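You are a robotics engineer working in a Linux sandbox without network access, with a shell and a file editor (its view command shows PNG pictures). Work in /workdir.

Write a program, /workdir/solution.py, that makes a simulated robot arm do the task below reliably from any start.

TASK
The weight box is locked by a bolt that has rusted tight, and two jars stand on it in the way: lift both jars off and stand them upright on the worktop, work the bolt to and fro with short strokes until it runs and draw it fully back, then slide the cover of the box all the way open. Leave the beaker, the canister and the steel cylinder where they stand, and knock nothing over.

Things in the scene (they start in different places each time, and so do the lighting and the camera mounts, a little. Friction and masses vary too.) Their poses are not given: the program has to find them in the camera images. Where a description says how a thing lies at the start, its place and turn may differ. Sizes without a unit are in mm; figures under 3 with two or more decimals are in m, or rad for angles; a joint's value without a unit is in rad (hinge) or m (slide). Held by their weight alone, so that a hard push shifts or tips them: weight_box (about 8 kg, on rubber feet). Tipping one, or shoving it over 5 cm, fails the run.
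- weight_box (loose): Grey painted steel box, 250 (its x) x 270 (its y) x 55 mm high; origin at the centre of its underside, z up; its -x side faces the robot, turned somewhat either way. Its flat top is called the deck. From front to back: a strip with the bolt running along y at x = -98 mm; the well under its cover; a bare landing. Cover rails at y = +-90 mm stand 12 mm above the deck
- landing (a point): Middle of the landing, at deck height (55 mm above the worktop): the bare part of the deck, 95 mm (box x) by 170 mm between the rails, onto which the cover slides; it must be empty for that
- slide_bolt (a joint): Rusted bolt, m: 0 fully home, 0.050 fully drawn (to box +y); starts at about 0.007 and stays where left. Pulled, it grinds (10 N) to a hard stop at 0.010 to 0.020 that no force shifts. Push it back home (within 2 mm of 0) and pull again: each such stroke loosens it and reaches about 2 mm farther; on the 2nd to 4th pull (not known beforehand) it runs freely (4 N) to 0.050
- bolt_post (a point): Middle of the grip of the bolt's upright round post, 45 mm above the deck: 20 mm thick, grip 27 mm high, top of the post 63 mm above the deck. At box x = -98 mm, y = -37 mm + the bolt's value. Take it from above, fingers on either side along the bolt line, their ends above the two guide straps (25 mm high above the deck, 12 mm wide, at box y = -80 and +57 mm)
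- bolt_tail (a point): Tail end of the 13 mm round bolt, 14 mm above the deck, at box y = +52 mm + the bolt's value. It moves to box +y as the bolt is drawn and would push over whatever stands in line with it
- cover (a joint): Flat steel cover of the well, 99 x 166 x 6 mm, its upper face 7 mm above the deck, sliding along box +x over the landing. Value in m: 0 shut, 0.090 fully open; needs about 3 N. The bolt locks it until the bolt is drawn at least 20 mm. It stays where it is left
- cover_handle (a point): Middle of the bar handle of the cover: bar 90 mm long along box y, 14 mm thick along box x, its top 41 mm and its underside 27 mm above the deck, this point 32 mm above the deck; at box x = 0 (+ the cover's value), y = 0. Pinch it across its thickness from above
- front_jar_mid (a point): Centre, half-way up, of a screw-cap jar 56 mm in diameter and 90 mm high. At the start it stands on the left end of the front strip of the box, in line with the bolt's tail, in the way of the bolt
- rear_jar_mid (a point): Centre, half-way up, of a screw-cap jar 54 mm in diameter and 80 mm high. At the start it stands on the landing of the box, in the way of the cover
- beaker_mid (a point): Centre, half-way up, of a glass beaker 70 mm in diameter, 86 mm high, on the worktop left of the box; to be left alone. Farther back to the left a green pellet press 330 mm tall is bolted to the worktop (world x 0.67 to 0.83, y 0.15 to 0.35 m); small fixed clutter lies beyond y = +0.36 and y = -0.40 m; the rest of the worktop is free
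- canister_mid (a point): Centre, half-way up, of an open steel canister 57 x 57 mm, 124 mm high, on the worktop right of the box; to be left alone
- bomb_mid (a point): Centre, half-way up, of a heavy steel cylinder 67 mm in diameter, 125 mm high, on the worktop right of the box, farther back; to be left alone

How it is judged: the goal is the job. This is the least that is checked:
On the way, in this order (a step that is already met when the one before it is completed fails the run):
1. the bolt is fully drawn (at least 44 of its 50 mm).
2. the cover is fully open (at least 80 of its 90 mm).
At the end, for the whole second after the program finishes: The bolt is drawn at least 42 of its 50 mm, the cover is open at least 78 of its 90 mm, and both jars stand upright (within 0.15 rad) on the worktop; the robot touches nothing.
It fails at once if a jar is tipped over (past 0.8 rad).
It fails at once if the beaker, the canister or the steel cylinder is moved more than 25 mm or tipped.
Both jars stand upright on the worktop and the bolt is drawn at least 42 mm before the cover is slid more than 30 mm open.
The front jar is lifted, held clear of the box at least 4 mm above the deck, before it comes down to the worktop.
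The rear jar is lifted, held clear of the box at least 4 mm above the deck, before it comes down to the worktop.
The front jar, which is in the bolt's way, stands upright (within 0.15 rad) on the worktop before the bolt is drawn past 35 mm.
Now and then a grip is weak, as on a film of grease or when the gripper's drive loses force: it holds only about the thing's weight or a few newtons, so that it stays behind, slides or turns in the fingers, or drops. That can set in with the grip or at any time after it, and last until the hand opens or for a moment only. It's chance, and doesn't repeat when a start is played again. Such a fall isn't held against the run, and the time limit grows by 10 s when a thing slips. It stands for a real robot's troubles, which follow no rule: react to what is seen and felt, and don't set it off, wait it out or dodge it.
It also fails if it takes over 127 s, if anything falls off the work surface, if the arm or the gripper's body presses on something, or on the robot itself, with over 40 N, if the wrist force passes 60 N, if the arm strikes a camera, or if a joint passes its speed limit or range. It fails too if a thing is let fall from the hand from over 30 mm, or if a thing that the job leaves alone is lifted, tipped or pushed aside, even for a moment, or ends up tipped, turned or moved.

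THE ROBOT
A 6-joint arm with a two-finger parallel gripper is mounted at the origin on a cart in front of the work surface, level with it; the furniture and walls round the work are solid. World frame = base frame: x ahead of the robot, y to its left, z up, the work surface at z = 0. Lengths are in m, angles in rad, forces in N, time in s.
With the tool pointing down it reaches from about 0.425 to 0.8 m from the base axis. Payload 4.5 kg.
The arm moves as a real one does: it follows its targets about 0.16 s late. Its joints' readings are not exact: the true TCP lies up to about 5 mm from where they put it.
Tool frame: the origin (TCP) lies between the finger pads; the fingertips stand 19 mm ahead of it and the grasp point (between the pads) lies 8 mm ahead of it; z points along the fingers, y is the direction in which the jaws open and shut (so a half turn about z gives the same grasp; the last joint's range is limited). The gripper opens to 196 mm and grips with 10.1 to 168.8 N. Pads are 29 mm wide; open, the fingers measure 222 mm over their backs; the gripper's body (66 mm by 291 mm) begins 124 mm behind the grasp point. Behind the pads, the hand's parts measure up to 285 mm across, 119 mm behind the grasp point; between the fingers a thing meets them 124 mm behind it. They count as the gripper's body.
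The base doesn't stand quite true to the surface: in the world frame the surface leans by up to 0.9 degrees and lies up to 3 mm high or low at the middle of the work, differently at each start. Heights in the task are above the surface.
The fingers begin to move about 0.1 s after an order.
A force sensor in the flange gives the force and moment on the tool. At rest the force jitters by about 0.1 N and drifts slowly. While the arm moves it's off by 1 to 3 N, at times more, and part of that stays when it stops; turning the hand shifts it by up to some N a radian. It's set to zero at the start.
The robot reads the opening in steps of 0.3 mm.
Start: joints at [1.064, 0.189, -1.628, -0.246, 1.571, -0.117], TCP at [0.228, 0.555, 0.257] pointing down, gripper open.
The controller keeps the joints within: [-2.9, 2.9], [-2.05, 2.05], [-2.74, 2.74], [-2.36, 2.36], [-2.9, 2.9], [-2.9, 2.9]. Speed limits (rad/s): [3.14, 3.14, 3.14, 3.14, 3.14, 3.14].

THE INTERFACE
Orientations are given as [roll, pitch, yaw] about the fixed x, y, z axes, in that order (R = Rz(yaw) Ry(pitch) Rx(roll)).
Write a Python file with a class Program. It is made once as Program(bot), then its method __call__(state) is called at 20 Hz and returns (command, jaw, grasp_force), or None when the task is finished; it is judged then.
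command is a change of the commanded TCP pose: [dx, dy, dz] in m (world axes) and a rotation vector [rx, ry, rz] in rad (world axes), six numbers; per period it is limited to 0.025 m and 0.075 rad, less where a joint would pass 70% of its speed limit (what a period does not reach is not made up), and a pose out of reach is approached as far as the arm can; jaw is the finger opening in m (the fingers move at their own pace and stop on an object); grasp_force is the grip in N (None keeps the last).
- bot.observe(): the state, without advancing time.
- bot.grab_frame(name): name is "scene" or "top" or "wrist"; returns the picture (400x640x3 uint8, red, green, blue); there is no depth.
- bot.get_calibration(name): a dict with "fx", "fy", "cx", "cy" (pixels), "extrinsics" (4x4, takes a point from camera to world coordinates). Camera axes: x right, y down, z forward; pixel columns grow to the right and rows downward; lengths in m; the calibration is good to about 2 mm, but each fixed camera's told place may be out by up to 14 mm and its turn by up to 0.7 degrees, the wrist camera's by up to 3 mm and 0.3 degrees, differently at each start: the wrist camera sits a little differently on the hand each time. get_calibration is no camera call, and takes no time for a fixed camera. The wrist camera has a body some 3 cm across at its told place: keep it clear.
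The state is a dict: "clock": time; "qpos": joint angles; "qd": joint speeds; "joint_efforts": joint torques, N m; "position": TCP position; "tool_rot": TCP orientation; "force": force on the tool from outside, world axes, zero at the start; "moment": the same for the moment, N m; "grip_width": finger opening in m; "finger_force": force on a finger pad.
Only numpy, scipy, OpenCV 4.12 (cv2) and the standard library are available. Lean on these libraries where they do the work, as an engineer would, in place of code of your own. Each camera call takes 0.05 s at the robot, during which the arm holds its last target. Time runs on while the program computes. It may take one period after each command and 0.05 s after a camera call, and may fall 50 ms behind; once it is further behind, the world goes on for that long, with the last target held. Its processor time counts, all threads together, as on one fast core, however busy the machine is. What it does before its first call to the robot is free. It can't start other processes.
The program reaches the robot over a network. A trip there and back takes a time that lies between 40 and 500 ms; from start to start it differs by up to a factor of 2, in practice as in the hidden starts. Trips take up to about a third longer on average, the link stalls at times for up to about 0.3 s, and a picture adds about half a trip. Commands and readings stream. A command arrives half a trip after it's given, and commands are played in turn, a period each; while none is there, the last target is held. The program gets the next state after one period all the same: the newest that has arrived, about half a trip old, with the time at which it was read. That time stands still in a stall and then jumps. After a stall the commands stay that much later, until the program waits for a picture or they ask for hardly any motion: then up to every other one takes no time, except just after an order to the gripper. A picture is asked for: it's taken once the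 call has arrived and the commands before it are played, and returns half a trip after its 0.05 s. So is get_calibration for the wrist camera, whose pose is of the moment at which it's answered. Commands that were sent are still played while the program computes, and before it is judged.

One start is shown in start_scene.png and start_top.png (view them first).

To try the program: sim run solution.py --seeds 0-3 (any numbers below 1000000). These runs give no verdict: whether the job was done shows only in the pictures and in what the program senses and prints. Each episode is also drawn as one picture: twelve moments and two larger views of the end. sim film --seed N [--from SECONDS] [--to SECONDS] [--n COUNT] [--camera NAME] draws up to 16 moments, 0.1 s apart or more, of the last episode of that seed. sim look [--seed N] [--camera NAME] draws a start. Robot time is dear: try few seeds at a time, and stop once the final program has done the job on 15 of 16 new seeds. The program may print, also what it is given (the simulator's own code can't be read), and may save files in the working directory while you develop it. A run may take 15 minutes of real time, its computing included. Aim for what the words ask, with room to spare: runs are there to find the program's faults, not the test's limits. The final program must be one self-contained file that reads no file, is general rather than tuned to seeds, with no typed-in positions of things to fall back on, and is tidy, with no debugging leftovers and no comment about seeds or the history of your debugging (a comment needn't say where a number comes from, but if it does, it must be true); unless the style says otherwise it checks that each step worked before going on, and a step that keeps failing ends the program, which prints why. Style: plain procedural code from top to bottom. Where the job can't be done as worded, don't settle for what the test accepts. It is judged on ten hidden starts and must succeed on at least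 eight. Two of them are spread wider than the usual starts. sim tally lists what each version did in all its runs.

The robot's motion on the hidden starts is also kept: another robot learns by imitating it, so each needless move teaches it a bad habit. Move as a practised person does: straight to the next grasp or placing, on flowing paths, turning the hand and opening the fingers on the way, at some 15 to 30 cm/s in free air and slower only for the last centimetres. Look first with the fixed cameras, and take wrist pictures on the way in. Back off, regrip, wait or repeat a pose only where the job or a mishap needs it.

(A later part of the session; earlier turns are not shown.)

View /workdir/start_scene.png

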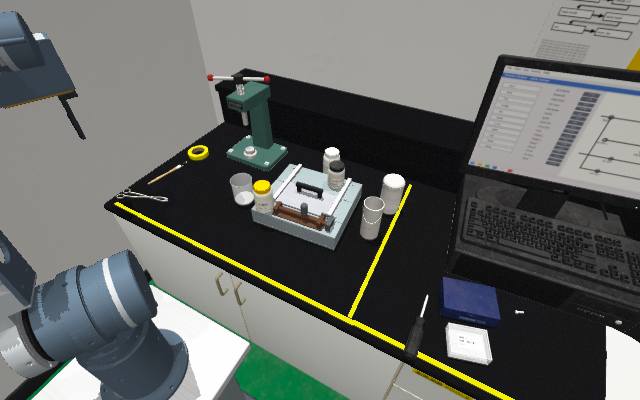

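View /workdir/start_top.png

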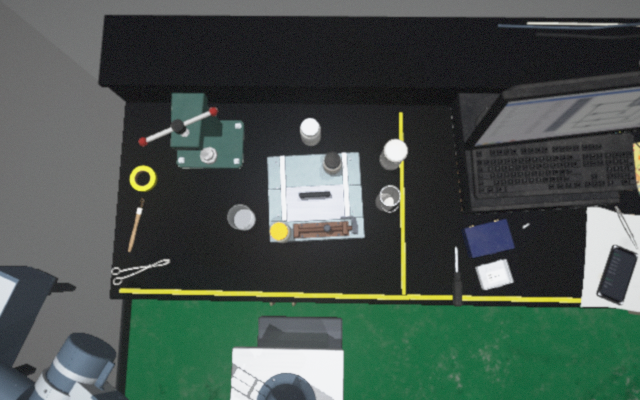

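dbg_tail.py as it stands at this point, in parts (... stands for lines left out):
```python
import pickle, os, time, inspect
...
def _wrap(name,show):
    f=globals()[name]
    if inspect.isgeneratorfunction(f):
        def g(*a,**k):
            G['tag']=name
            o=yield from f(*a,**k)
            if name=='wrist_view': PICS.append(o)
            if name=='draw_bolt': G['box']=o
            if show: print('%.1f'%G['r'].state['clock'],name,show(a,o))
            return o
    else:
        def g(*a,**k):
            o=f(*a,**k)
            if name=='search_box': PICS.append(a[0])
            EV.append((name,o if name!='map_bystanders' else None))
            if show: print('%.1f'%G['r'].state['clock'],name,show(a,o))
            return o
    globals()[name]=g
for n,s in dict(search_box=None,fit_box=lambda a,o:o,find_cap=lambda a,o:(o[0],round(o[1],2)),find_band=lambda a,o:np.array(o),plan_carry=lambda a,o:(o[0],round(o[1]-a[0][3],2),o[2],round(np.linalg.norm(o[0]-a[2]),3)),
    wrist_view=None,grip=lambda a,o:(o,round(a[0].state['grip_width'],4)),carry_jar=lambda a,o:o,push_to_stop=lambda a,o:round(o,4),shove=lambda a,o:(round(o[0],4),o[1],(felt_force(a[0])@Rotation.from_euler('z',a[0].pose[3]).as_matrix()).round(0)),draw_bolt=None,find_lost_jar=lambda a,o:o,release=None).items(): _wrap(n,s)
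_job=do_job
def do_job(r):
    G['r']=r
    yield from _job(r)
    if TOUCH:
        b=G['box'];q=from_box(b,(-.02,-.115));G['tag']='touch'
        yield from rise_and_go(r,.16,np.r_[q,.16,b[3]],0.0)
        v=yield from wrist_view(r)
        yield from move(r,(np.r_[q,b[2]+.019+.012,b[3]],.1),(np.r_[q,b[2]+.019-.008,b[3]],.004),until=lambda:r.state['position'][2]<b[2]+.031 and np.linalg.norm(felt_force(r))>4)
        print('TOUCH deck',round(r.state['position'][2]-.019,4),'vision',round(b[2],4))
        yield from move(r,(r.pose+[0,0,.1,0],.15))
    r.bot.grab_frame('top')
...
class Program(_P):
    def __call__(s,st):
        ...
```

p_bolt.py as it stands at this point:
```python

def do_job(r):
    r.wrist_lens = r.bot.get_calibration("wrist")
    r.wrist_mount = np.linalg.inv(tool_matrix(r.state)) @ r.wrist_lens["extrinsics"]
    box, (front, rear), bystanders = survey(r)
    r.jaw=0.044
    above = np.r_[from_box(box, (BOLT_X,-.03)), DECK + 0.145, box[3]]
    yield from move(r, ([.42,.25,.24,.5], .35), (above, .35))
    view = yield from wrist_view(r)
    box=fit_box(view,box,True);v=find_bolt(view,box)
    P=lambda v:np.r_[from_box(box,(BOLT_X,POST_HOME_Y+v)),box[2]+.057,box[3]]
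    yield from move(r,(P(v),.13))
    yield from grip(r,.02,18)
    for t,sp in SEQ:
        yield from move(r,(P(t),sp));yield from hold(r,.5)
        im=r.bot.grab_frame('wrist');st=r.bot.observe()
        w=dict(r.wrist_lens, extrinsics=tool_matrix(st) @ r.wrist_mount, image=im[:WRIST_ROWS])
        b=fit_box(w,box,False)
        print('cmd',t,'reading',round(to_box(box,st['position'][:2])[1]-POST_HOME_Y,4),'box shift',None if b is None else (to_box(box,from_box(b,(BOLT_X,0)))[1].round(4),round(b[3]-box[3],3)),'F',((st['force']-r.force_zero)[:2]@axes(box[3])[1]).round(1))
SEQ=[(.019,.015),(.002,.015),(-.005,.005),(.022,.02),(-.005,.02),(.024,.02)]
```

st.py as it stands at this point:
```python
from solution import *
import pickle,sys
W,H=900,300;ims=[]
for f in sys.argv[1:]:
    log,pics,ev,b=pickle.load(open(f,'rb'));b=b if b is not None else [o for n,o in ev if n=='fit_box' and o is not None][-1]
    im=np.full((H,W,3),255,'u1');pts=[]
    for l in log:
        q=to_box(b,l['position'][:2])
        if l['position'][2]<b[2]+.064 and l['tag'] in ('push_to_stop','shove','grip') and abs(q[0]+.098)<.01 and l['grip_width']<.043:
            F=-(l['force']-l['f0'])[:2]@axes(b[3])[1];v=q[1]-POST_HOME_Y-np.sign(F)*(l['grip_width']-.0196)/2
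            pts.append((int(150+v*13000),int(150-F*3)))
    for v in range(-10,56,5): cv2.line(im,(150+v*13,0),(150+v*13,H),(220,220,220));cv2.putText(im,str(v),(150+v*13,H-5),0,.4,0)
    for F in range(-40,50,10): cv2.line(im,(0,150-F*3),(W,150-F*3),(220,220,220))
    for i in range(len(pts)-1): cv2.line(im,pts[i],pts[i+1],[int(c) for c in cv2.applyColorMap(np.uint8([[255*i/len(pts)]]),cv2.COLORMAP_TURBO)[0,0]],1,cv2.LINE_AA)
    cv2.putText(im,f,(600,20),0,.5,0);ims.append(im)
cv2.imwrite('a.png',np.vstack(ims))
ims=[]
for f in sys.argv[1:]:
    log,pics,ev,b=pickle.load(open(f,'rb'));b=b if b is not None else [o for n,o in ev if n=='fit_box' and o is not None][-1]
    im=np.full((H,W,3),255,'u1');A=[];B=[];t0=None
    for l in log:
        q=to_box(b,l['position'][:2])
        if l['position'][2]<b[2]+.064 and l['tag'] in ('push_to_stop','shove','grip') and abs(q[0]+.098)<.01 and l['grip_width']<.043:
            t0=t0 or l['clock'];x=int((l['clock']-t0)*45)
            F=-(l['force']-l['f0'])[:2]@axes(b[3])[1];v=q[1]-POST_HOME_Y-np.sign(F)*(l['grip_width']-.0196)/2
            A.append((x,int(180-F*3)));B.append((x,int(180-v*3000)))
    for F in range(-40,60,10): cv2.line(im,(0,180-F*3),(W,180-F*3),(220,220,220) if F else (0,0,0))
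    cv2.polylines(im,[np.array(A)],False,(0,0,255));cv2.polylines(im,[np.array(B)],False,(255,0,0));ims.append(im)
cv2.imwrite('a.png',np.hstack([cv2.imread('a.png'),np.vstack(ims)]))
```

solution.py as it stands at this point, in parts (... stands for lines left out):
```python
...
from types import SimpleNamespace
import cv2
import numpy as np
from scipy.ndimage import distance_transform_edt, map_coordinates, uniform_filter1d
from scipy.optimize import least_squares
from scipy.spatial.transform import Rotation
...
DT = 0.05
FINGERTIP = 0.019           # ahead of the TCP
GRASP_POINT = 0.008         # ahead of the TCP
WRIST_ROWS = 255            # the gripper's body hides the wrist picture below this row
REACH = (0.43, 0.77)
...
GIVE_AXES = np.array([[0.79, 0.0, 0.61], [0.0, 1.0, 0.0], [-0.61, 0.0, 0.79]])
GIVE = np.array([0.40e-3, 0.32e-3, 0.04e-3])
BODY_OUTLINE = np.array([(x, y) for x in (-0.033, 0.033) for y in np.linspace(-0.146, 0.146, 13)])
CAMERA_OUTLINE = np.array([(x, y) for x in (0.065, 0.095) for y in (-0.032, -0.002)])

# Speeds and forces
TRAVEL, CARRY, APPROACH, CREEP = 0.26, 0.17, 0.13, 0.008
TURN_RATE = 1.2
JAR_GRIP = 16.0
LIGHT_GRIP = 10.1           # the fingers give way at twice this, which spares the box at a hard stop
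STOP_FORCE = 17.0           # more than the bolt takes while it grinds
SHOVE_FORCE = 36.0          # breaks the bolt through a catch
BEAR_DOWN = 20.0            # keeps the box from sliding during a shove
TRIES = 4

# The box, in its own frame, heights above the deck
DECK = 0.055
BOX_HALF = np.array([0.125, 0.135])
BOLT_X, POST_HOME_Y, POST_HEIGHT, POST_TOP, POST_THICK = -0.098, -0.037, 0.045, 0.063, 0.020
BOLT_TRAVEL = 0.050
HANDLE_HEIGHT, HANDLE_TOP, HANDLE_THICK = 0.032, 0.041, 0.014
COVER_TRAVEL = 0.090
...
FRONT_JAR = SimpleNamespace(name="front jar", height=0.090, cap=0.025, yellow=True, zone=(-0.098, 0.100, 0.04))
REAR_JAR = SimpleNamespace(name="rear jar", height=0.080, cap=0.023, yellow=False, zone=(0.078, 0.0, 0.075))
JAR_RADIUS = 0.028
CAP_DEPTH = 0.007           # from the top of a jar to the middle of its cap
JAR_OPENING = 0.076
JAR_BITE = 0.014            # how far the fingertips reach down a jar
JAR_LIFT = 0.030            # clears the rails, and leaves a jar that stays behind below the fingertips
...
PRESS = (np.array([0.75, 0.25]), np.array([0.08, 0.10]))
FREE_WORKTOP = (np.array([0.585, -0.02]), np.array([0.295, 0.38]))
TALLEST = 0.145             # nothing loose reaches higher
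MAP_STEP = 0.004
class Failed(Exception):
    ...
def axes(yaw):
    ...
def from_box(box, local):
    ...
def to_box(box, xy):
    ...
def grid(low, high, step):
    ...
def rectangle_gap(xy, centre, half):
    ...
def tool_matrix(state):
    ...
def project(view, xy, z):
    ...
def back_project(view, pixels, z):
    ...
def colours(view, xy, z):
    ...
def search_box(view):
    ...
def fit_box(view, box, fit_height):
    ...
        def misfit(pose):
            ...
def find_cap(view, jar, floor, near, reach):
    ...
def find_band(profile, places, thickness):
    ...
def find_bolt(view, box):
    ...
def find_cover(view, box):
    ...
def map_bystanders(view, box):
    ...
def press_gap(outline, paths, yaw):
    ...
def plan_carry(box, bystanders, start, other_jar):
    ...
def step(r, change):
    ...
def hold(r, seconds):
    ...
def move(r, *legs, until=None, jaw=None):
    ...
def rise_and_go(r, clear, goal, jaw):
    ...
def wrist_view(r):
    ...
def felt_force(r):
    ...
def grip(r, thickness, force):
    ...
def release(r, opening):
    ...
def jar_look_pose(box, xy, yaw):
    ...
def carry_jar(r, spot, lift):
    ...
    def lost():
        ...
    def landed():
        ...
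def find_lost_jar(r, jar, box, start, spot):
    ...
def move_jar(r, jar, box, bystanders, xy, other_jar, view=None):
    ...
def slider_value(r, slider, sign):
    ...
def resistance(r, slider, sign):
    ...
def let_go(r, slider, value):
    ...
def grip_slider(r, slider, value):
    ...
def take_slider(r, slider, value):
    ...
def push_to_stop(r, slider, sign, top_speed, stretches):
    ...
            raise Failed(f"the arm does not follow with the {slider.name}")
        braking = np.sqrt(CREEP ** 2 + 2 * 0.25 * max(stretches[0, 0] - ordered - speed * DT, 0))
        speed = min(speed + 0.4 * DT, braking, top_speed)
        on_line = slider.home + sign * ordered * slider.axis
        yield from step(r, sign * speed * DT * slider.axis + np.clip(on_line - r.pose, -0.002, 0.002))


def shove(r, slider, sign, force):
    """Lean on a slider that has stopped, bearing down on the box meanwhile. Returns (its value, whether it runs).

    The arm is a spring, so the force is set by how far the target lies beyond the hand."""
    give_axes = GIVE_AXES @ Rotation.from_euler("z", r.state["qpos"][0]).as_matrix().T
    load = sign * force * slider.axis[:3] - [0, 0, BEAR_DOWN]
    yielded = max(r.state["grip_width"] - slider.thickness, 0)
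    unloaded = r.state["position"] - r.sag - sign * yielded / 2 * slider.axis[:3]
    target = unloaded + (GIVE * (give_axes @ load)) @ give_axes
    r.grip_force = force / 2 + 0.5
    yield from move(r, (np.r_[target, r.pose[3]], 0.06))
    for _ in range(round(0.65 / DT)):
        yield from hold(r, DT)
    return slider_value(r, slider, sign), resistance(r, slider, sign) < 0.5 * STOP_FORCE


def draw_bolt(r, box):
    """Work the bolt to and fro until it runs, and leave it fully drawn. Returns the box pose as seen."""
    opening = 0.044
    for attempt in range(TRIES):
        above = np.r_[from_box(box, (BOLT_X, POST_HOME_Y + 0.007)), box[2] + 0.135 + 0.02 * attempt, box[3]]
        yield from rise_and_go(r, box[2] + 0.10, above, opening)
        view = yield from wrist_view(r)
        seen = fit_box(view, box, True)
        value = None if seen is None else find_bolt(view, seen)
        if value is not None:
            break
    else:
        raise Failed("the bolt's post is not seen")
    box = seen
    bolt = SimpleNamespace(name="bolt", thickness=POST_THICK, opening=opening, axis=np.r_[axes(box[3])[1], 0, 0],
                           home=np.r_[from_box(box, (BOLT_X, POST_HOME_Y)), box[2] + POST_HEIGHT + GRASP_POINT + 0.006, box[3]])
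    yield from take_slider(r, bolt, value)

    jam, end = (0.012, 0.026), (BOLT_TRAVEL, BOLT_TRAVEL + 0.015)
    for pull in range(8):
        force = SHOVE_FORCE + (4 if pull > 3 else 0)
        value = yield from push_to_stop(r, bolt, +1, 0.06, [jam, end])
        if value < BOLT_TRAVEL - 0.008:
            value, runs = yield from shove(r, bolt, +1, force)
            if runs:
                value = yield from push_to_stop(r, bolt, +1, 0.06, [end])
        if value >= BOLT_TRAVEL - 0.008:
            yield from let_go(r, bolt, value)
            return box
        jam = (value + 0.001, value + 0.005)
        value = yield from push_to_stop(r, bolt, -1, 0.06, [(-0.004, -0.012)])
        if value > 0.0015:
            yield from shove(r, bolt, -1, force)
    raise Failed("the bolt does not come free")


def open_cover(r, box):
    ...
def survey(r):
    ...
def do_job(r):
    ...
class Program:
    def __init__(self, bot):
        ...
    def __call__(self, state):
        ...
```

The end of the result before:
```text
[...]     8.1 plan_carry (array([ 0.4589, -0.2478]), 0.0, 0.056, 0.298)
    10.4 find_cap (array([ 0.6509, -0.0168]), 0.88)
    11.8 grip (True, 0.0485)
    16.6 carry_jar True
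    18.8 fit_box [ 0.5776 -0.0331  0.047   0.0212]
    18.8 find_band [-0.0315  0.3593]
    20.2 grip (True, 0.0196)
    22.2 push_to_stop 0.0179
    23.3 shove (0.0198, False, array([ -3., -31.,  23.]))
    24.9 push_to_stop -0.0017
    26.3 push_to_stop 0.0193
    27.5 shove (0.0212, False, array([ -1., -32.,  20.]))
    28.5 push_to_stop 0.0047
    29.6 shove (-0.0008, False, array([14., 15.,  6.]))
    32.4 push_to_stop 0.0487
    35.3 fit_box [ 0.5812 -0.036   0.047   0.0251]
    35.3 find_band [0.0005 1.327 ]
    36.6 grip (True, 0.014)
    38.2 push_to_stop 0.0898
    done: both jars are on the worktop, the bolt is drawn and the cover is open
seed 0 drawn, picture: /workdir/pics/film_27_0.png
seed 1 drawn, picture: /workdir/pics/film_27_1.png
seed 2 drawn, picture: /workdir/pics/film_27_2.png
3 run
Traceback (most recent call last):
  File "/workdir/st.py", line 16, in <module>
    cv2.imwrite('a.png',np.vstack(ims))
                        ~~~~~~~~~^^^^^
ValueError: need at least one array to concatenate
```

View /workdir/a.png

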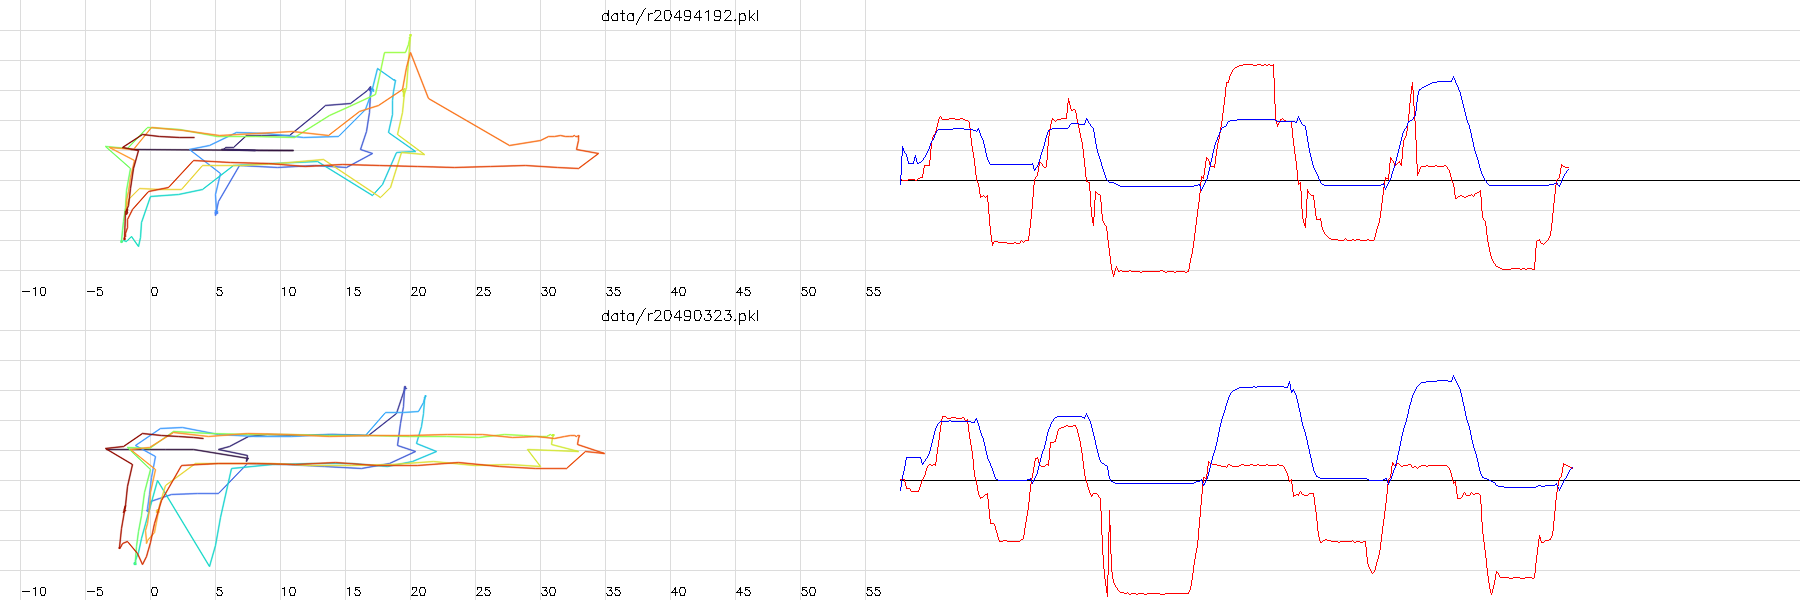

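```bash
cd /workdir; python3 - <<'E'
s=open('solution.py').read()
def rep(a,b):
    global s
    assert s.count(a)==1,a
    s=s.replace(a,b)
rep('''bearing down on the box meanwhile. Returns (its value, whether it runs).''','''bearing down on the box meanwhile, until it gives or plainly will not.''')
a=s.index("    yield from move(r, (np.r_[target, r.pose[3]], 0.06))");b=s.index("def draw_bolt")
s=s[:a]+'''    start, leant = slider_value(r, slider, sign), 0.0
    yield from move(r, (np.r_[target, r.pose[3]], 0.06))
    for _ in range(round(1.4 / DT)):
        leant += DT * (resistance(r, slider, sign) > 0.8 * force)
        if leant > 0.4 or sign * (slider_value(r, slider, sign) - start) > 0.003:
            return
        yield from hold(r, DT)


'''+s[b:]
a=s.index("    jam, end = (0.012");b=s.index('    raise Failed("the bolt does not come free")')
s=s[:a]+'''    jam, end, home = (0.012, 0.026), (BOLT_TRAVEL, BOLT_TRAVEL + 0.015), (-0.004, -0.014)
    drawn, misses = BOLT_TRAVEL - 0.008, 0
    for pull in range(10):
        force = min(SHOVE_FORCE + 3 * misses, SHOVE_FORCE + 6)
        value = yield from push_to_stop(r, bolt, +1, 0.06, [jam, end])
        if value < drawn and (misses or pull >= 4):
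            yield from shove(r, bolt, +1, force)
            value = yield from push_to_stop(r, bolt, +1, 0.06, [(value, value + 0.008), end])
        if value >= drawn:
            yield from let_go(r, bolt, value)
            return box
        jam = (value + 0.001, value + 0.006)
        value = yield from push_to_stop(r, bolt, -1, 0.06, [home])
        if value > 0.002:       # caught short of home
            yield from shove(r, bolt, -1, force)
            pushed = yield from push_to_stop(r, bolt, -1, 0.06, [home])
            misses += pushed > value - 0.003
'''+s[b:]
open('solution.py','w').write(s)
d=open('dbg_tail.py').read()
d=d.replace("shove=lambda a,o:(round(o[0],4),o[1],","shove=lambda a,o:(a[2],a[3],")
d=d.replace("(-.02,-.115)","(-.02,.115)")
open('dbg_tail.py','w').write(d)
E
(cat solution.py; echo TOUCH=1; cat dbg_tail.py) > dbg.py; sim run dbg.py --seeds 1,3,4,5 | tee o.txt | grep -v 'find_band\|0.0 find_cap'; python3 st.py $(grep -o 'data/r.*pkl' o.txt)
```

View /workdir/a.png

```text
seed 1: ran (60.92 s, 0.12 s of it while the program computed)
  peaks (forces smoothed over 0.04 s; joint_speed as a share of its limit): {'wrist_N': 59.13, 'joint_speed': 0.41}
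  printed:
    0.0 fit_box [ 0.532  -0.114   0.055   0.1954]
    4.4 fit_box [ 0.5358 -0.1293  0.0462  0.1955]
    4.4 plan_carry (array([0.5293, 0.0718]), 0.0, 0.03, 0.163)
    4.4 find_cap (array([ 0.4173, -0.0482]), 0.95)
    5.9 grip (True, 0.0504)
    9.7 carry_jar True
    9.9 plan_carry (array([ 0.7343, -0.1661]), 0.0, 0.03, 0.11)
    12.4 find_cap (array([ 0.6253, -0.1651]), 0.77)
    13.9 grip (True, 0.047)
    17.3 carry_jar True
    20.1 fit_box [ 0.5346 -0.1269  0.0479  0.194 ]
    21.7 grip (True, 0.0196)
    22.7 push_to_stop 0.0114
    24.3 push_to_stop -0.004
    26.0 push_to_stop 0.0149
    26.9 push_to_stop 0.0035
    28.8 shove (-1, 36.0, array([ 7., 20., 11.]))
    28.8 push_to_stop 0.0014
    30.0 push_to_stop 0.0152
    31.0 shove (1, 39.0, array([-11., -27.,  29.]))
    31.1 push_to_stop 0.0182
    32.1 push_to_stop 0.006
    32.6 shove (-1, 39.0, array([  8.,   6., -12.]))
    33.5 push_to_stop -0.0015
    34.9 push_to_stop 0.0194
    35.7 shove (1, 39.0, array([ -0., -27.,   2.]))
    35.7 push_to_stop 0.0224
    36.8 push_to_stop 0.0064
    37.3 shove (-1, 39.0, array([-0., 15.,  3.]))
    37.4 push_to_stop 0.0014
    38.4 push_to_stop 0.0176
    38.9 shove (1, 39.0, array([ -0., -21.,  -8.]))
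    39.0 push_to_stop 0.0224
    40.4 push_to_stop 0.0016
    43.7 push_to_stop 0.0516
    46.9 fit_box [ 0.5356 -0.1285  0.0479  0.1818]
    48.4 grip (True, 0.014)
    50.6 push_to_stop 0.092
    done: both jars are on the worktop, the bolt is drawn and the cover is open
    TOUCH deck 0.0535 vision 0.0479
    data/r21087023.pkl
seed 3: ran (57.1 s, 0.08 s of it while the program computed)
  peaks (forces smoothed over 0.04 s; joint_speed as a share of its limit): {'wrist_N': 38.88, 'joint_speed': 0.44}
  printed:
    0.0 fit_box [ 0.571  -0.0344  0.055   0.0097]
    3.6 fit_box [ 0.5663 -0.0227  0.045   0.0047]
    3.6 plan_carry (array([0.3939, 0.1809]), 0.0, 0.03, 0.122)
    3.6 find_cap (array([0.4629, 0.0789]), 0.96)
    5.0 grip (True, 0.0479)
    8.2 carry_jar True
    8.4 plan_carry (array([0.7581, 0.0647]), -1.4, 0.03, 0.17)
    11.1 find_cap (array([ 0.6501, -0.0633]), 0.87)
    12.4 grip (True, 0.0476)
    15.6 carry_jar True
    18.4 fit_box [ 0.5653 -0.021   0.046   0.0087]
    19.8 grip (True, 0.0196)
    21.6 push_to_stop 0.0167
    22.9 push_to_stop -0.0014
    24.4 push_to_stop 0.0175
    25.3 push_to_stop 0.0047
    26.1 shove (-1, 36.0, array([ 1., 32., 21.]))
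    26.2 push_to_stop 0.0024
    27.6 push_to_stop 0.0167
    29.5 shove (1, 39.0, array([ -7., -31.,  22.]))
    29.6 push_to_stop 0.0188
    30.6 push_to_stop 0.0045
    31.6 shove (-1, 39.0, array([ 6., 31., 13.]))
    31.6 push_to_stop 0.0015
    32.8 push_to_stop 0.0157
    34.7 shove (1, 42.0, array([ -7., -32.,  21.]))
    34.8 push_to_stop 0.0182
    35.8 push_to_stop 0.004
    36.2 shove (-1, 42.0, array([ 0., 27., -2.]))
    36.3 push_to_stop 0.0005
    37.4 push_to_stop 0.0145
    38.0 shove (1, 42.0, array([ -2., -26.,  -0.]))
    38.0 push_to_stop 0.0179
    39.0 push_to_stop 0.0038
    39.8 shove (-1, 42.0, array([ 6., 26.,  3.]))
    39.8 push_to_stop -0.0003
    40.8 push_to_stop 0.0136
    41.3 shove (1, 42.0, array([ -2., -24.,  -7.]))
    41.4 push_to_stop 0.0177
    42.4 push_to_stop 0.0041
    43.1 shove (-1, 42.0, array([ 7., 25., -2.]))
    43.1 push_to_stop 0.0006
    44.1 push_to_stop 0.0145
    44.7 shove (1, 42.0, array([ -3., -24.,  -8.]))
    44.8 push_to_stop 0.0183
    45.8 push_to_stop 0.0048
    46.4 shove (-1, 42.0, array([ 3., 27., -2.]))
    46.4 push_to_stop 0.0018
    47.4 push_to_stop 0.0149
    48.0 shove (1, 42.0, array([ -2., -24.,  -8.]))
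    48.0 push_to_stop 0.0188
    49.0 push_to_stop 0.0055
    49.5 shove (-1, 42.0, array([ 0., 26., -1.]))
    49.5 push_to_stop 0.0024
    50.5 push_to_stop 0.0157
    51.1 shove (1, 42.0, array([ -2., -24.,  -7.]))
    51.1 push_to_stop 0.0198
    52.1 push_to_stop 0.0066
    52.5 shove (-1, 42.0, array([-0., 23., -9.]))
    52.6 push_to_stop 0.0028
    53.5 push_to_stop 0.0166
    54.1 shove (1, 42.0, array([ -2., -24.,  -6.]))
    54.1 push_to_stop 0.0205
    55.1 push_to_stop 0.0074
    55.5 shove (-1, 42.0, array([ 1., 22., -9.]))
    55.6 push_to_stop 0.0031
    giving up: the bolt does not come free
    data/r21093255.pkl
seed 4: ran (57.83 s, 0.07 s of it while the program computed)
  peaks (forces smoothed over 0.04 s; joint_speed as a share of its limit): {'wrist_N': 49.41, 'joint_speed': 0.41}
  printed:
    0.0 fit_box [ 0.5504 -0.1513  0.055  -0.2234]
    4.4 fit_box [ 0.5581 -0.1553  0.0476 -0.2118]
    4.4 plan_carry (array([0.4283, 0.0541]), 0.0, 0.03, 0.108)
    4.4 find_cap (array([ 0.4873, -0.0339]), 0.97)
    5.8 grip (True, 0.0504)
    8.9 carry_jar True
    9.1 plan_carry (array([ 0.7423, -0.1886]), 0.0, 0.03, 0.102)
    11.7 find_cap (array([ 0.6443, -0.1686]), 0.88)
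    13.2 grip (True, 0.0491)
    16.4 carry_jar True
    19.2 fit_box [ 0.5571 -0.153   0.0475 -0.214 ]
    20.7 grip (True, 0.0196)
    22.6 push_to_stop 0.0165
    23.6 push_to_stop 0.0048
    24.5 shove (-1, 36.0, array([-9., 33., 31.]))
    24.5 push_to_stop 0.0041
    25.9 push_to_stop 0.0164
    27.1 shove (1, 39.0, array([ -7., -34.,  24.]))
    27.1 push_to_stop 0.0186
    28.6 push_to_stop 0.0008
    30.2 push_to_stop 0.0196
    31.2 shove (1, 39.0, array([-10., -25.,  28.]))
    31.2 push_to_stop 0.0234
    32.5 push_to_stop 0.002
    34.1 push_to_stop 0.0229
    35.3 shove (1, 39.0, array([ -4., -34.,  18.]))
    35.3 push_to_stop 0.0252
    36.6 push_to_stop 0.0037
    37.7 shove (-1, 39.0, array([ 6., 32., 11.]))
    37.8 push_to_stop 0.0017
    41.6 push_to_stop 0.0524
    44.7 fit_box [ 0.5581 -0.1524  0.0476 -0.22  ]
    46.2 grip (True, 0.014)
    48.1 push_to_stop 0.0904
    done: both jars are on the worktop, the bolt is drawn and the cover is open
    TOUCH deck 0.0553 vision 0.0475
    data/r21087967.pkl
seed 5: ran (58.82 s, 0.08 s of it while the program computed)
  peaks (forces smoothed over 0.04 s; joint_speed as a share of its limit): {'wrist_N': 54.29, 'joint_speed': 0.43}
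  printed:
    0.0 fit_box [ 0.561  -0.0634  0.055  -0.4011]
    4.0 fit_box [ 0.5592 -0.0635  0.0443 -0.3984]
    4.0 plan_carry (array([0.4276, 0.1086]), 0.0, 0.03, 0.089)
    4.0 find_cap (array([0.5046, 0.0686]), 0.97)
    5.5 grip (True, 0.0519)
    8.4 carry_jar True
    8.6 plan_carry (array([ 0.7239, -0.1608]), 0.0, 0.03, 0.144)
    11.1 find_cap (array([ 0.6459, -0.0398]), 0.9)
    12.5 grip (True, 0.0491)
    16.1 carry_jar True
    18.9 fit_box [ 0.5589 -0.0611  0.0449 -0.3976]
    20.4 grip (True, 0.0196)
    22.4 push_to_stop 0.0179
    23.5 push_to_stop 0.0043
    23.9 shove (-1, 36.0, array([10., 27., -9.]))
    24.0 push_to_stop 0.0013
    25.2 push_to_stop 0.0153
    26.3 push_to_stop 0.0018
    27.8 push_to_stop 0.0154
    28.9 push_to_stop 0.0017
    30.4 push_to_stop 0.0155
    31.5 push_to_stop 0.0017
    33.1 push_to_stop 0.0156
    34.2 shove (1, 36.0, array([ -9., -31.,  20.]))
    34.2 push_to_stop 0.0177
    35.9 push_to_stop -0.0036
    37.5 push_to_stop 0.0171
    38.4 shove (1, 36.0, array([-12., -35.,  21.]))
    38.5 push_to_stop 0.018
    39.6 push_to_stop 0.0016
    42.8 push_to_stop 0.0467
    45.9 fit_box [ 0.5586 -0.0615  0.0463 -0.3873]
    47.4 grip (True, 0.014)
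    49.1 push_to_stop 0.0891
    done: both jars are on the worktop, the bolt is drawn and the cover is open
    TOUCH deck 0.0532 vision 0.0449
    data/r21089760.pkl
seed 1 drawn, picture: /workdir/pics/film_31_1.png
seed 3 drawn, picture: /workdir/pics/film_31_3.png
seed 4 drawn, picture: /workdir/pics/film_31_4.png
seed 5 drawn, picture: /workdir/pics/film_31_5.png
4 run
```

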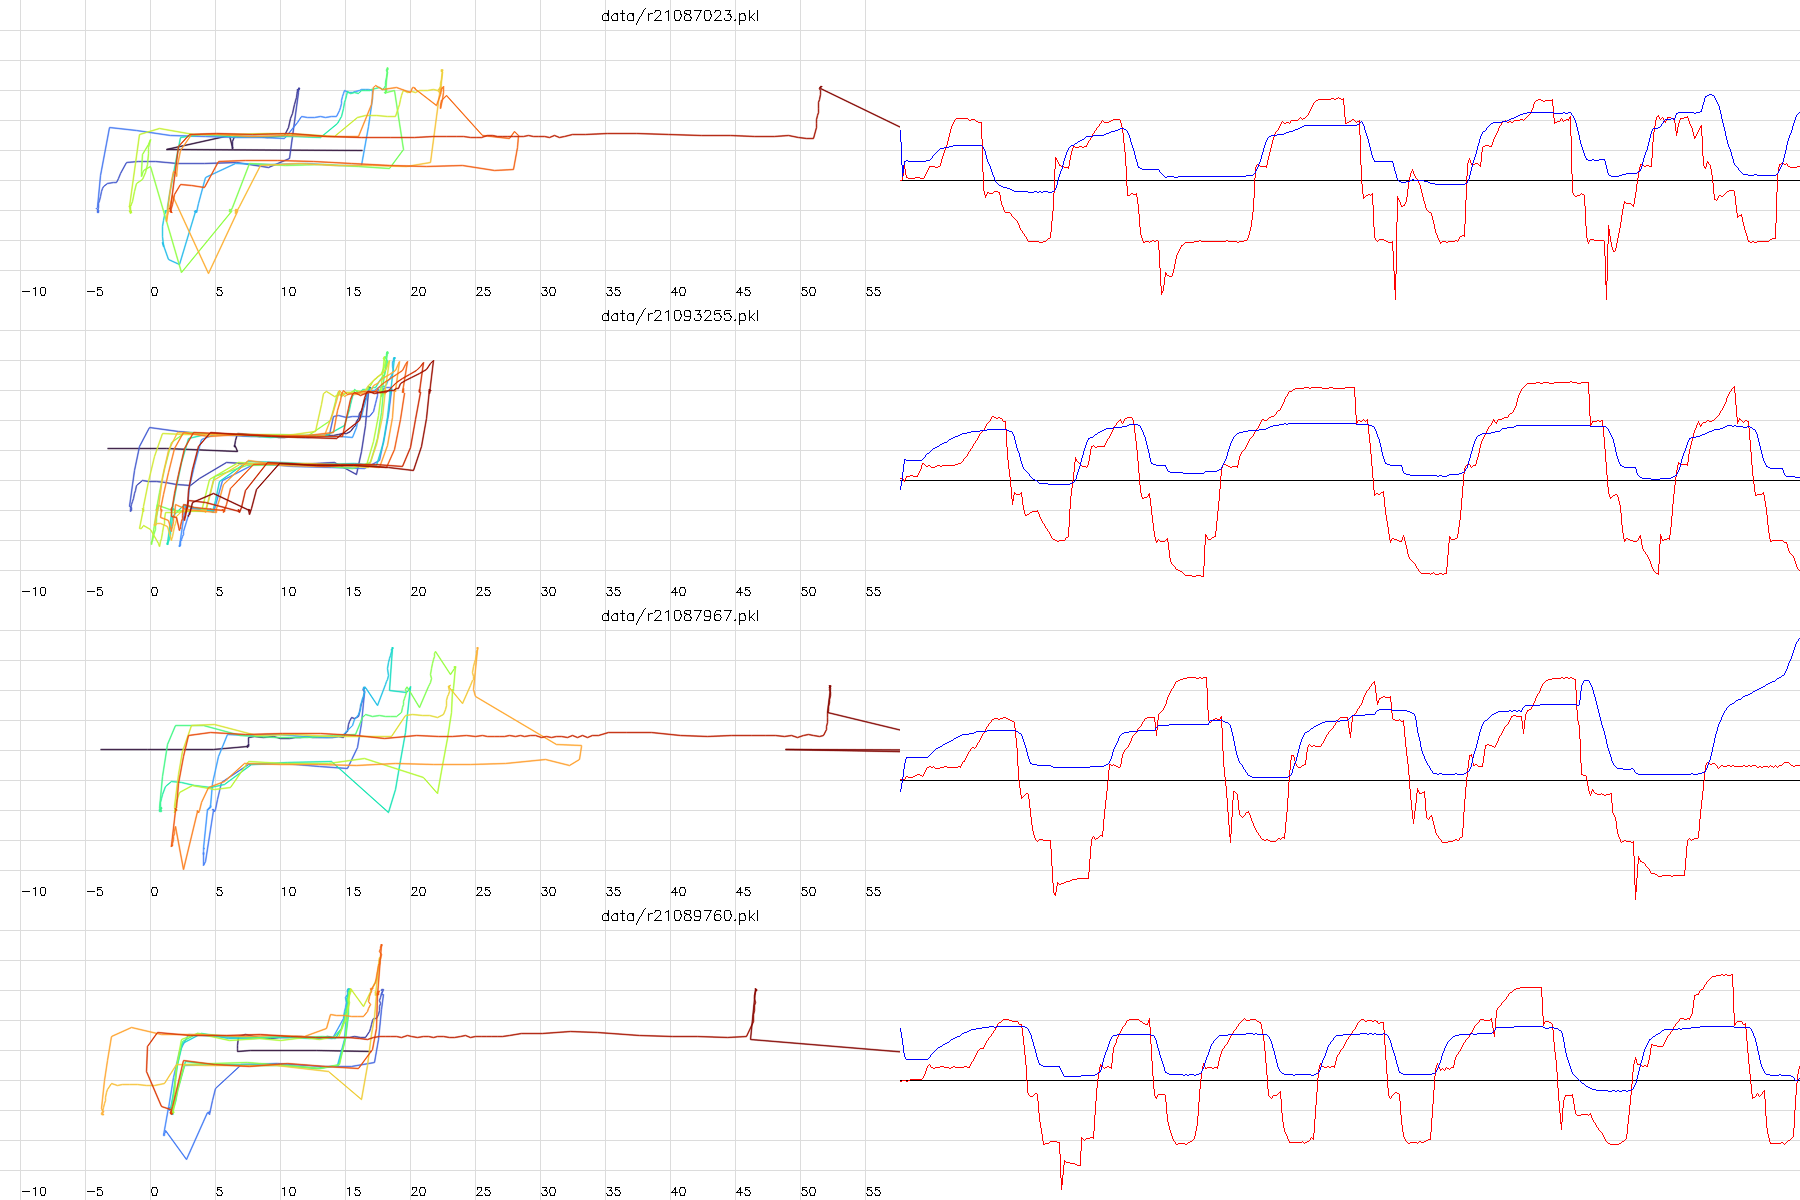

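```bash
cd /workdir; python3 - <<'E'
s=open('p_bolt.py').read()
s=s[:s.index("    yield from grip(r,.02,18)")]+'''    r.jaw=0.0215;r.grip_force=19;G['tag']='grip';G['box']=box
    yield from hold(r,.3)
    def line(t,v):
        d=P(t)-r.pose;n=int(np.ceil(np.linalg.norm(d[:3])/v/DT))
        for i in range(n): yield from step(r,d/n)
    for k in range(5):
        yield from line(.027+.0015*k,.16);yield from line(.020,.16);yield from hold(r,.2)
        yield from line(-.009,.16);yield from line(-.002,.16);yield from hold(r,.2)
    yield from line(.007,.05);yield from hold(r,.5)
    b=fit_box((yield from wrist_view(r)),box,False);print('shift',to_box(box,from_box(b,(BOLT_X,0))),b[3]-box[3])
'''
open('p_bolt4.py','w').write(s)
E
(cat solution.py p_bolt4.py; echo TOUCH=0; cat dbg_tail.py) > dbg.py; sim run dbg.py --seeds 0,1,3 | grep -v 'fit_box\|find_' | tee o.txt; sed -i 's/t0)\*45)/t0)*TS)/; s/^W,H=900,300/import os;TS=int(os.environ.get("TS",45));W,H=900,300/' st.py; TS=100 python3 st.py $(grep -o 'data/r.*pkl' o.txt)
python3 - <<'E'
import pickle,numpy as np
for f in ['r21087023','r21087967','r21089760']:
    log=pickle.load(open(f'data/{f}.pkl','rb'))[0];m={}
    for l in log: k=(l['tag'],l['clock']>log[-1]['clock']-5);m[k]=max(m.get(k,0),round(np.linalg.norm(l['force'])))
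    print(m)
E
```

View /workdir/a.png

```text
seed 0: ran (13.28 s, 0.15 s of it while the program computed)
  peaks (forces smoothed over 0.04 s; joint_speed as a share of its limit): {'wrist_N': 25.17, 'joint_speed': 0.26}
  printed:
    shift [-0.0981 -0.0004] 0.008261530144731022
    data/r21204621.pkl
seed 1: ran (13.79 s)
  peaks (forces smoothed over 0.04 s; joint_speed as a share of its limit): {'wrist_N': 52.32, 'joint_speed': 0.25}
  printed:
    shift [-0.0991  0.0051] -0.010630567218395282
    data/r21204523.pkl
seed 3: ran (12.62 s, 0.1 s of it while the program computed)
  peaks (forces smoothed over 0.04 s; joint_speed as a share of its limit): {'wrist_N': 27.01, 'joint_speed': 0.24}
  printed:
    shift [-0.0982  0.0017] -0.0013454769546397448
    data/r21202630.pkl
seed 0 drawn, picture: /workdir/pics/film_34_0.png
seed 1 drawn, picture: /workdir/pics/film_34_1.png
seed 3 drawn, picture: /workdir/pics/film_34_3.png
3 run
{(None, False): 5, ('wrist_view', False): 6, ('grip', False): 6, ('carry_jar', False): 21, ('release', False): 25, ('draw_bolt', False): 19, ('push_to_stop', False): 45, ('shove', False): 57, ('touch', False): 3, ('wrist_view', True): 62}
{(None, False): 6, ('wrist_view', False): 6, ('grip', False): 5, ('carry_jar', False): 22, ('release', False): 24, ('draw_bolt', False): 16, ('push_to_stop', False): 49, ('shove', False): 55, ('touch', False): 3, ('touch', True): 5, ('wrist_view', True): 46}
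{(None, False): 5, ('wrist_view', False): 5, ('grip', False): 14, ('carry_jar', False): 26, ('release', False): 28, ('draw_bolt', False): 15, ('push_to_stop', False): 42, ('shove', False): 44, ('touch', False): 3, ('touch', True): 4, ('wrist_view', True): 53}
```

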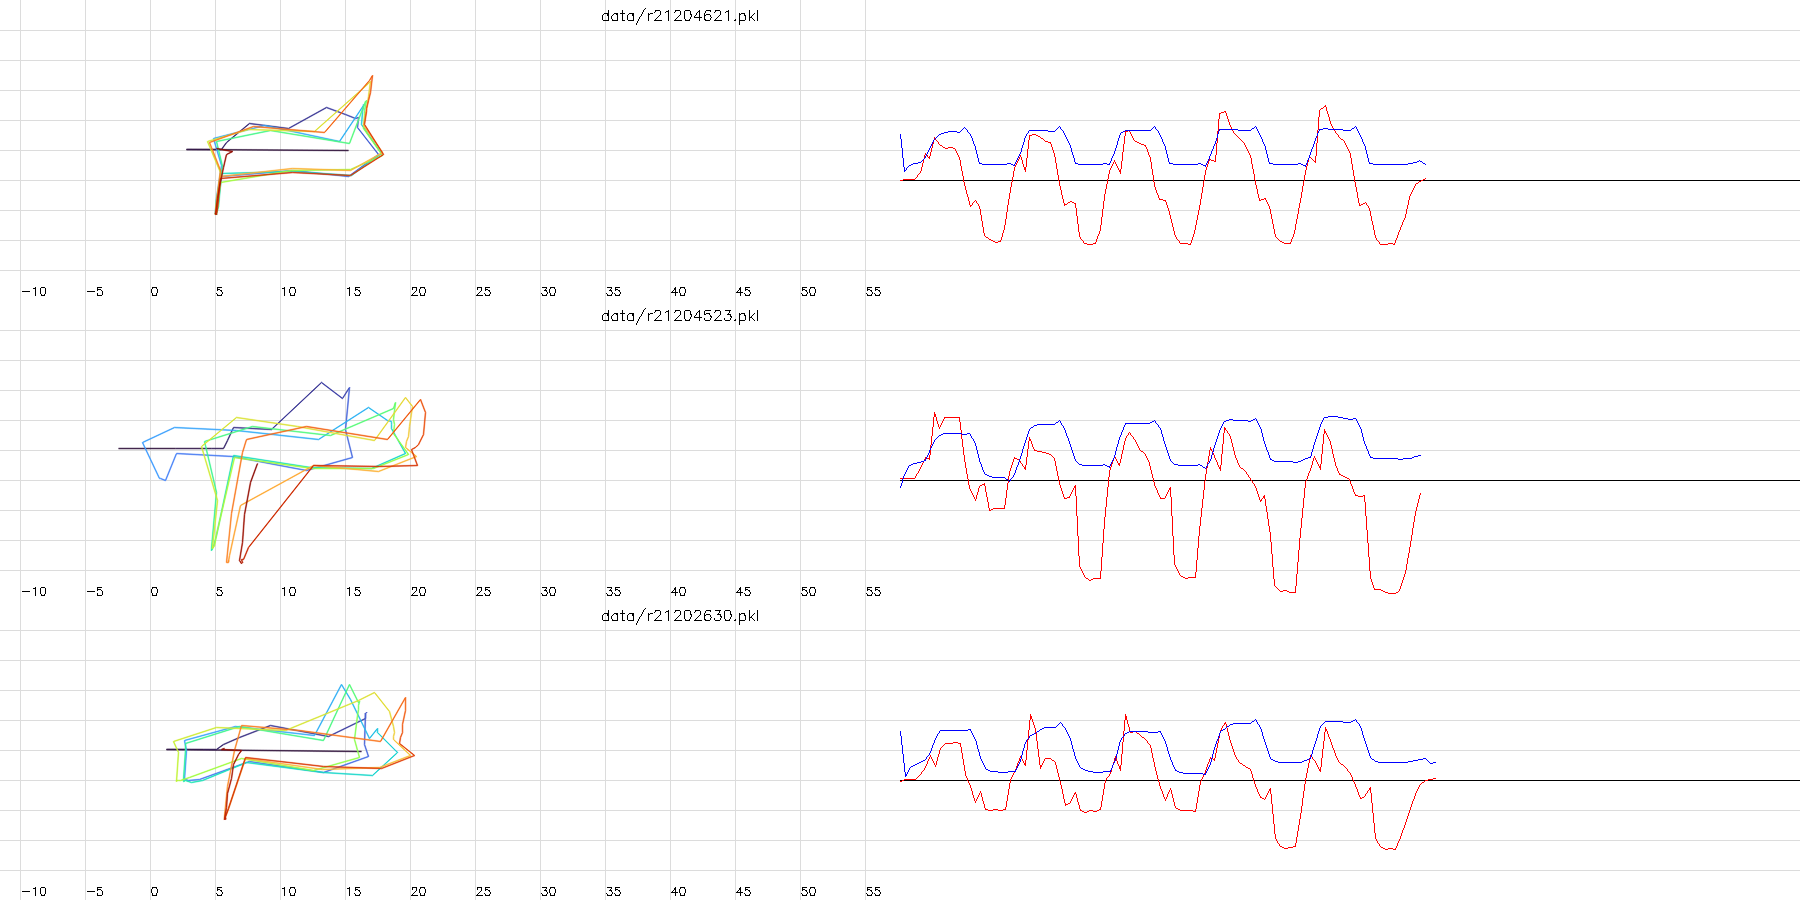

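```bash
cd /workdir; python3 - <<'E'
s=open('solution.py').read()
a=s.index("def shove(");b=s.index("def draw_bolt")
s=s[:a]+'''def jolt(r, slider, sign, force):
    """Jolt a slider that has stopped, without shoving the box.

    The hand bears down and leans on it until the light grip gives way a little; tightening the grip then
    strikes it a blow. The arm is a spring, so its load is set by how far the target lies beyond the hand."""
    give_axes = GIVE_AXES @ Rotation.from_euler("z", r.state["qpos"][0]).as_matrix().T
    way = sign * slider.axis[:3]
    load = 2 * LIGHT_GRIP * way - [0, 0, BEAR_DOWN]
    yielded = max(r.state["grip_width"] - slider.thickness, 0)
    target = r.state["position"] - r.sag + (JOLT_STROKE - yielded / 2) * way + (GIVE * (give_axes @ load)) @ give_axes
    yield from move(r, (np.r_[target, r.pose[3]], 0.08))
    yield from hold(r, 0.15)
    r.grip_force = force / 2
    yield from hold(r, 0.15)
    r.grip_force = LIGHT_GRIP
    yield from hold(r, 0.6)


'''+s[b:]
s=s.replace("SHOVE_FORCE = 36.0          # breaks the bolt through a catch","JOLT_FORCE = 44.0           # breaks the bolt through a catch\nJOLT_STROKE = 0.004").replace("BEAR_DOWN = 20.0 ","BEAR_DOWN = 18.0 ")
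s=s.replace("shove(r","jolt(r").replace("force = min(SHOVE_FORCE + 3 * misses, SHOVE_FORCE + 6)","force = JOLT_FORCE").replace("if value < drawn and (misses or pull >= 4):","if value < drawn:")
open('solution.py','w').write(s)
d=open('dbg_tail.py').read().replace("shove=","jolt=")
open('dbg_tail.py','w').write(d)
open('p_b5.py','w').write('''
_sv=slider_value
def slider_value(r,s,sign):
    v=_sv(r,s,sign)
    if v>0.029: raise Failed('FREE')
    return v
def do_job(r):
    r.wrist_lens = r.bot.get_calibration("wrist")
    r.wrist_mount = np.linalg.inv(tool_matrix(r.state)) @ r.wrist_lens["extrinsics"]
    box, (front, rear), bystanders = survey(r)
    yield from move(r, ([.42,.15,.24,.3], .4))
    yield from draw_bolt(r,box)
''')
E
sed -i "s/'shove'/'jolt'/" st.py
(sed 's/for pull in range(10)/for pull in range(5)/; s/box\[2\] + 0.10, above/box[2] + 0.18, above/' solution.py; cat p_b5.py; echo TOUCH=0; cat dbg_tail.py) > dbg.py; sim run dbg.py --seeds 0,1,3,5 | grep -v 'fit_box\|find_' | tee o.txt; TS=55 python3 st.py $(grep -o 'data/r.*pkl' o.txt)
```

View /workdir/a.png

```text
seed 0: ran (25.89 s, 0.07 s of it while the program computed)
  peaks (forces smoothed over 0.04 s; joint_speed as a share of its limit): {'wrist_N': 42.69, 'joint_speed': 0.28}
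  printed:
    5.7 grip (True, 0.0196)
    7.6 push_to_stop 0.0164
    9.0 jolt (1, 44.0, array([ -2., -20.,  19.]))
    9.0 push_to_stop 0.0189
    10.4 push_to_stop -0.0004
    12.0 push_to_stop 0.0184
    13.3 jolt (1, 44.0, array([  1., -20.,  16.]))
    13.4 push_to_stop 0.0192
    14.4 push_to_stop 0.0048
    15.7 jolt (-1, 44.0, array([ 7., 15., 11.]))
    16.2 push_to_stop -0.0017
    17.9 push_to_stop 0.0192
    19.2 jolt (1, 44.0, array([  2., -21.,  14.]))
    19.3 push_to_stop 0.02
    20.3 push_to_stop 0.0038
    21.7 jolt (-1, 44.0, array([ 9., 15., 10.]))
    22.1 push_to_stop -0.0024
    giving up: FREE
    data/r21309416.pkl
seed 1: ran (11.46 s, 0.14 s of it while the program computed)
  peaks (forces smoothed over 0.04 s; joint_speed as a share of its limit): {'wrist_N': 40.21, 'joint_speed': 0.28}
  printed:
    6.4 grip (True, 0.0196)
    7.7 push_to_stop 0.0132
    9.0 jolt (1, 44.0, array([ -1., -12.,  20.]))
    9.6 push_to_stop 0.0204
    giving up: FREE
    data/r21274632.pkl
seed 3: ran (23.03 s, 0.07 s of it while the program computed)
  peaks (forces smoothed over 0.04 s; joint_speed as a share of its limit): {'wrist_N': 41.41, 'joint_speed': 0.28}
  printed:
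    5.3 grip (True, 0.0196)
    7.1 push_to_stop 0.017
    8.5 jolt (1, 44.0, array([ -0., -21.,  17.]))
    8.5 push_to_stop 0.0201
    9.7 push_to_stop 0.0005
    11.1 push_to_stop 0.0196
    12.5 jolt (1, 44.0, array([ -1., -17.,  18.]))
    12.5 push_to_stop 0.0242
    13.6 push_to_stop 0.0028
    15.0 jolt (-1, 44.0, array([11., 20.,  7.]))
    15.0 push_to_stop 0.001
    16.3 push_to_stop 0.0225
    17.7 jolt (1, 44.0, array([  1., -20.,  16.]))
    17.7 push_to_stop 0.0258
    18.7 push_to_stop 0.0088
    20.0 jolt (-1, 44.0, array([ 1., 19., 16.]))
    20.1 push_to_stop 0.0036
    giving up: FREE
    data/r21306221.pkl
seed 5: ran (15.16 s, 0.1 s of it while the program computed)
  peaks (forces smoothed over 0.04 s; joint_speed as a share of its limit): {'wrist_N': 52.45, 'joint_speed': 0.28}
  printed:
    5.8 grip (True, 0.0196)
    8.1 push_to_stop 0.0189
    9.4 jolt (1, 44.0, array([  1., -20.,  18.]))
    9.4 push_to_stop 0.0214
    10.7 push_to_stop 0.0
    12.2 push_to_stop 0.0209
    13.5 jolt (1, 44.0, array([13., -5.,  5.]))
    giving up: FREE
    data/r21282472.pkl
seed 0 drawn, picture: /workdir/pics/film_38_0.png
seed 1 drawn, picture: /workdir/pics/film_38_1.png
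seed 3 drawn, picture: /workdir/pics/film_38_3.png
seed 5 drawn, picture: /workdir/pics/film_38_5.png
4 run
```

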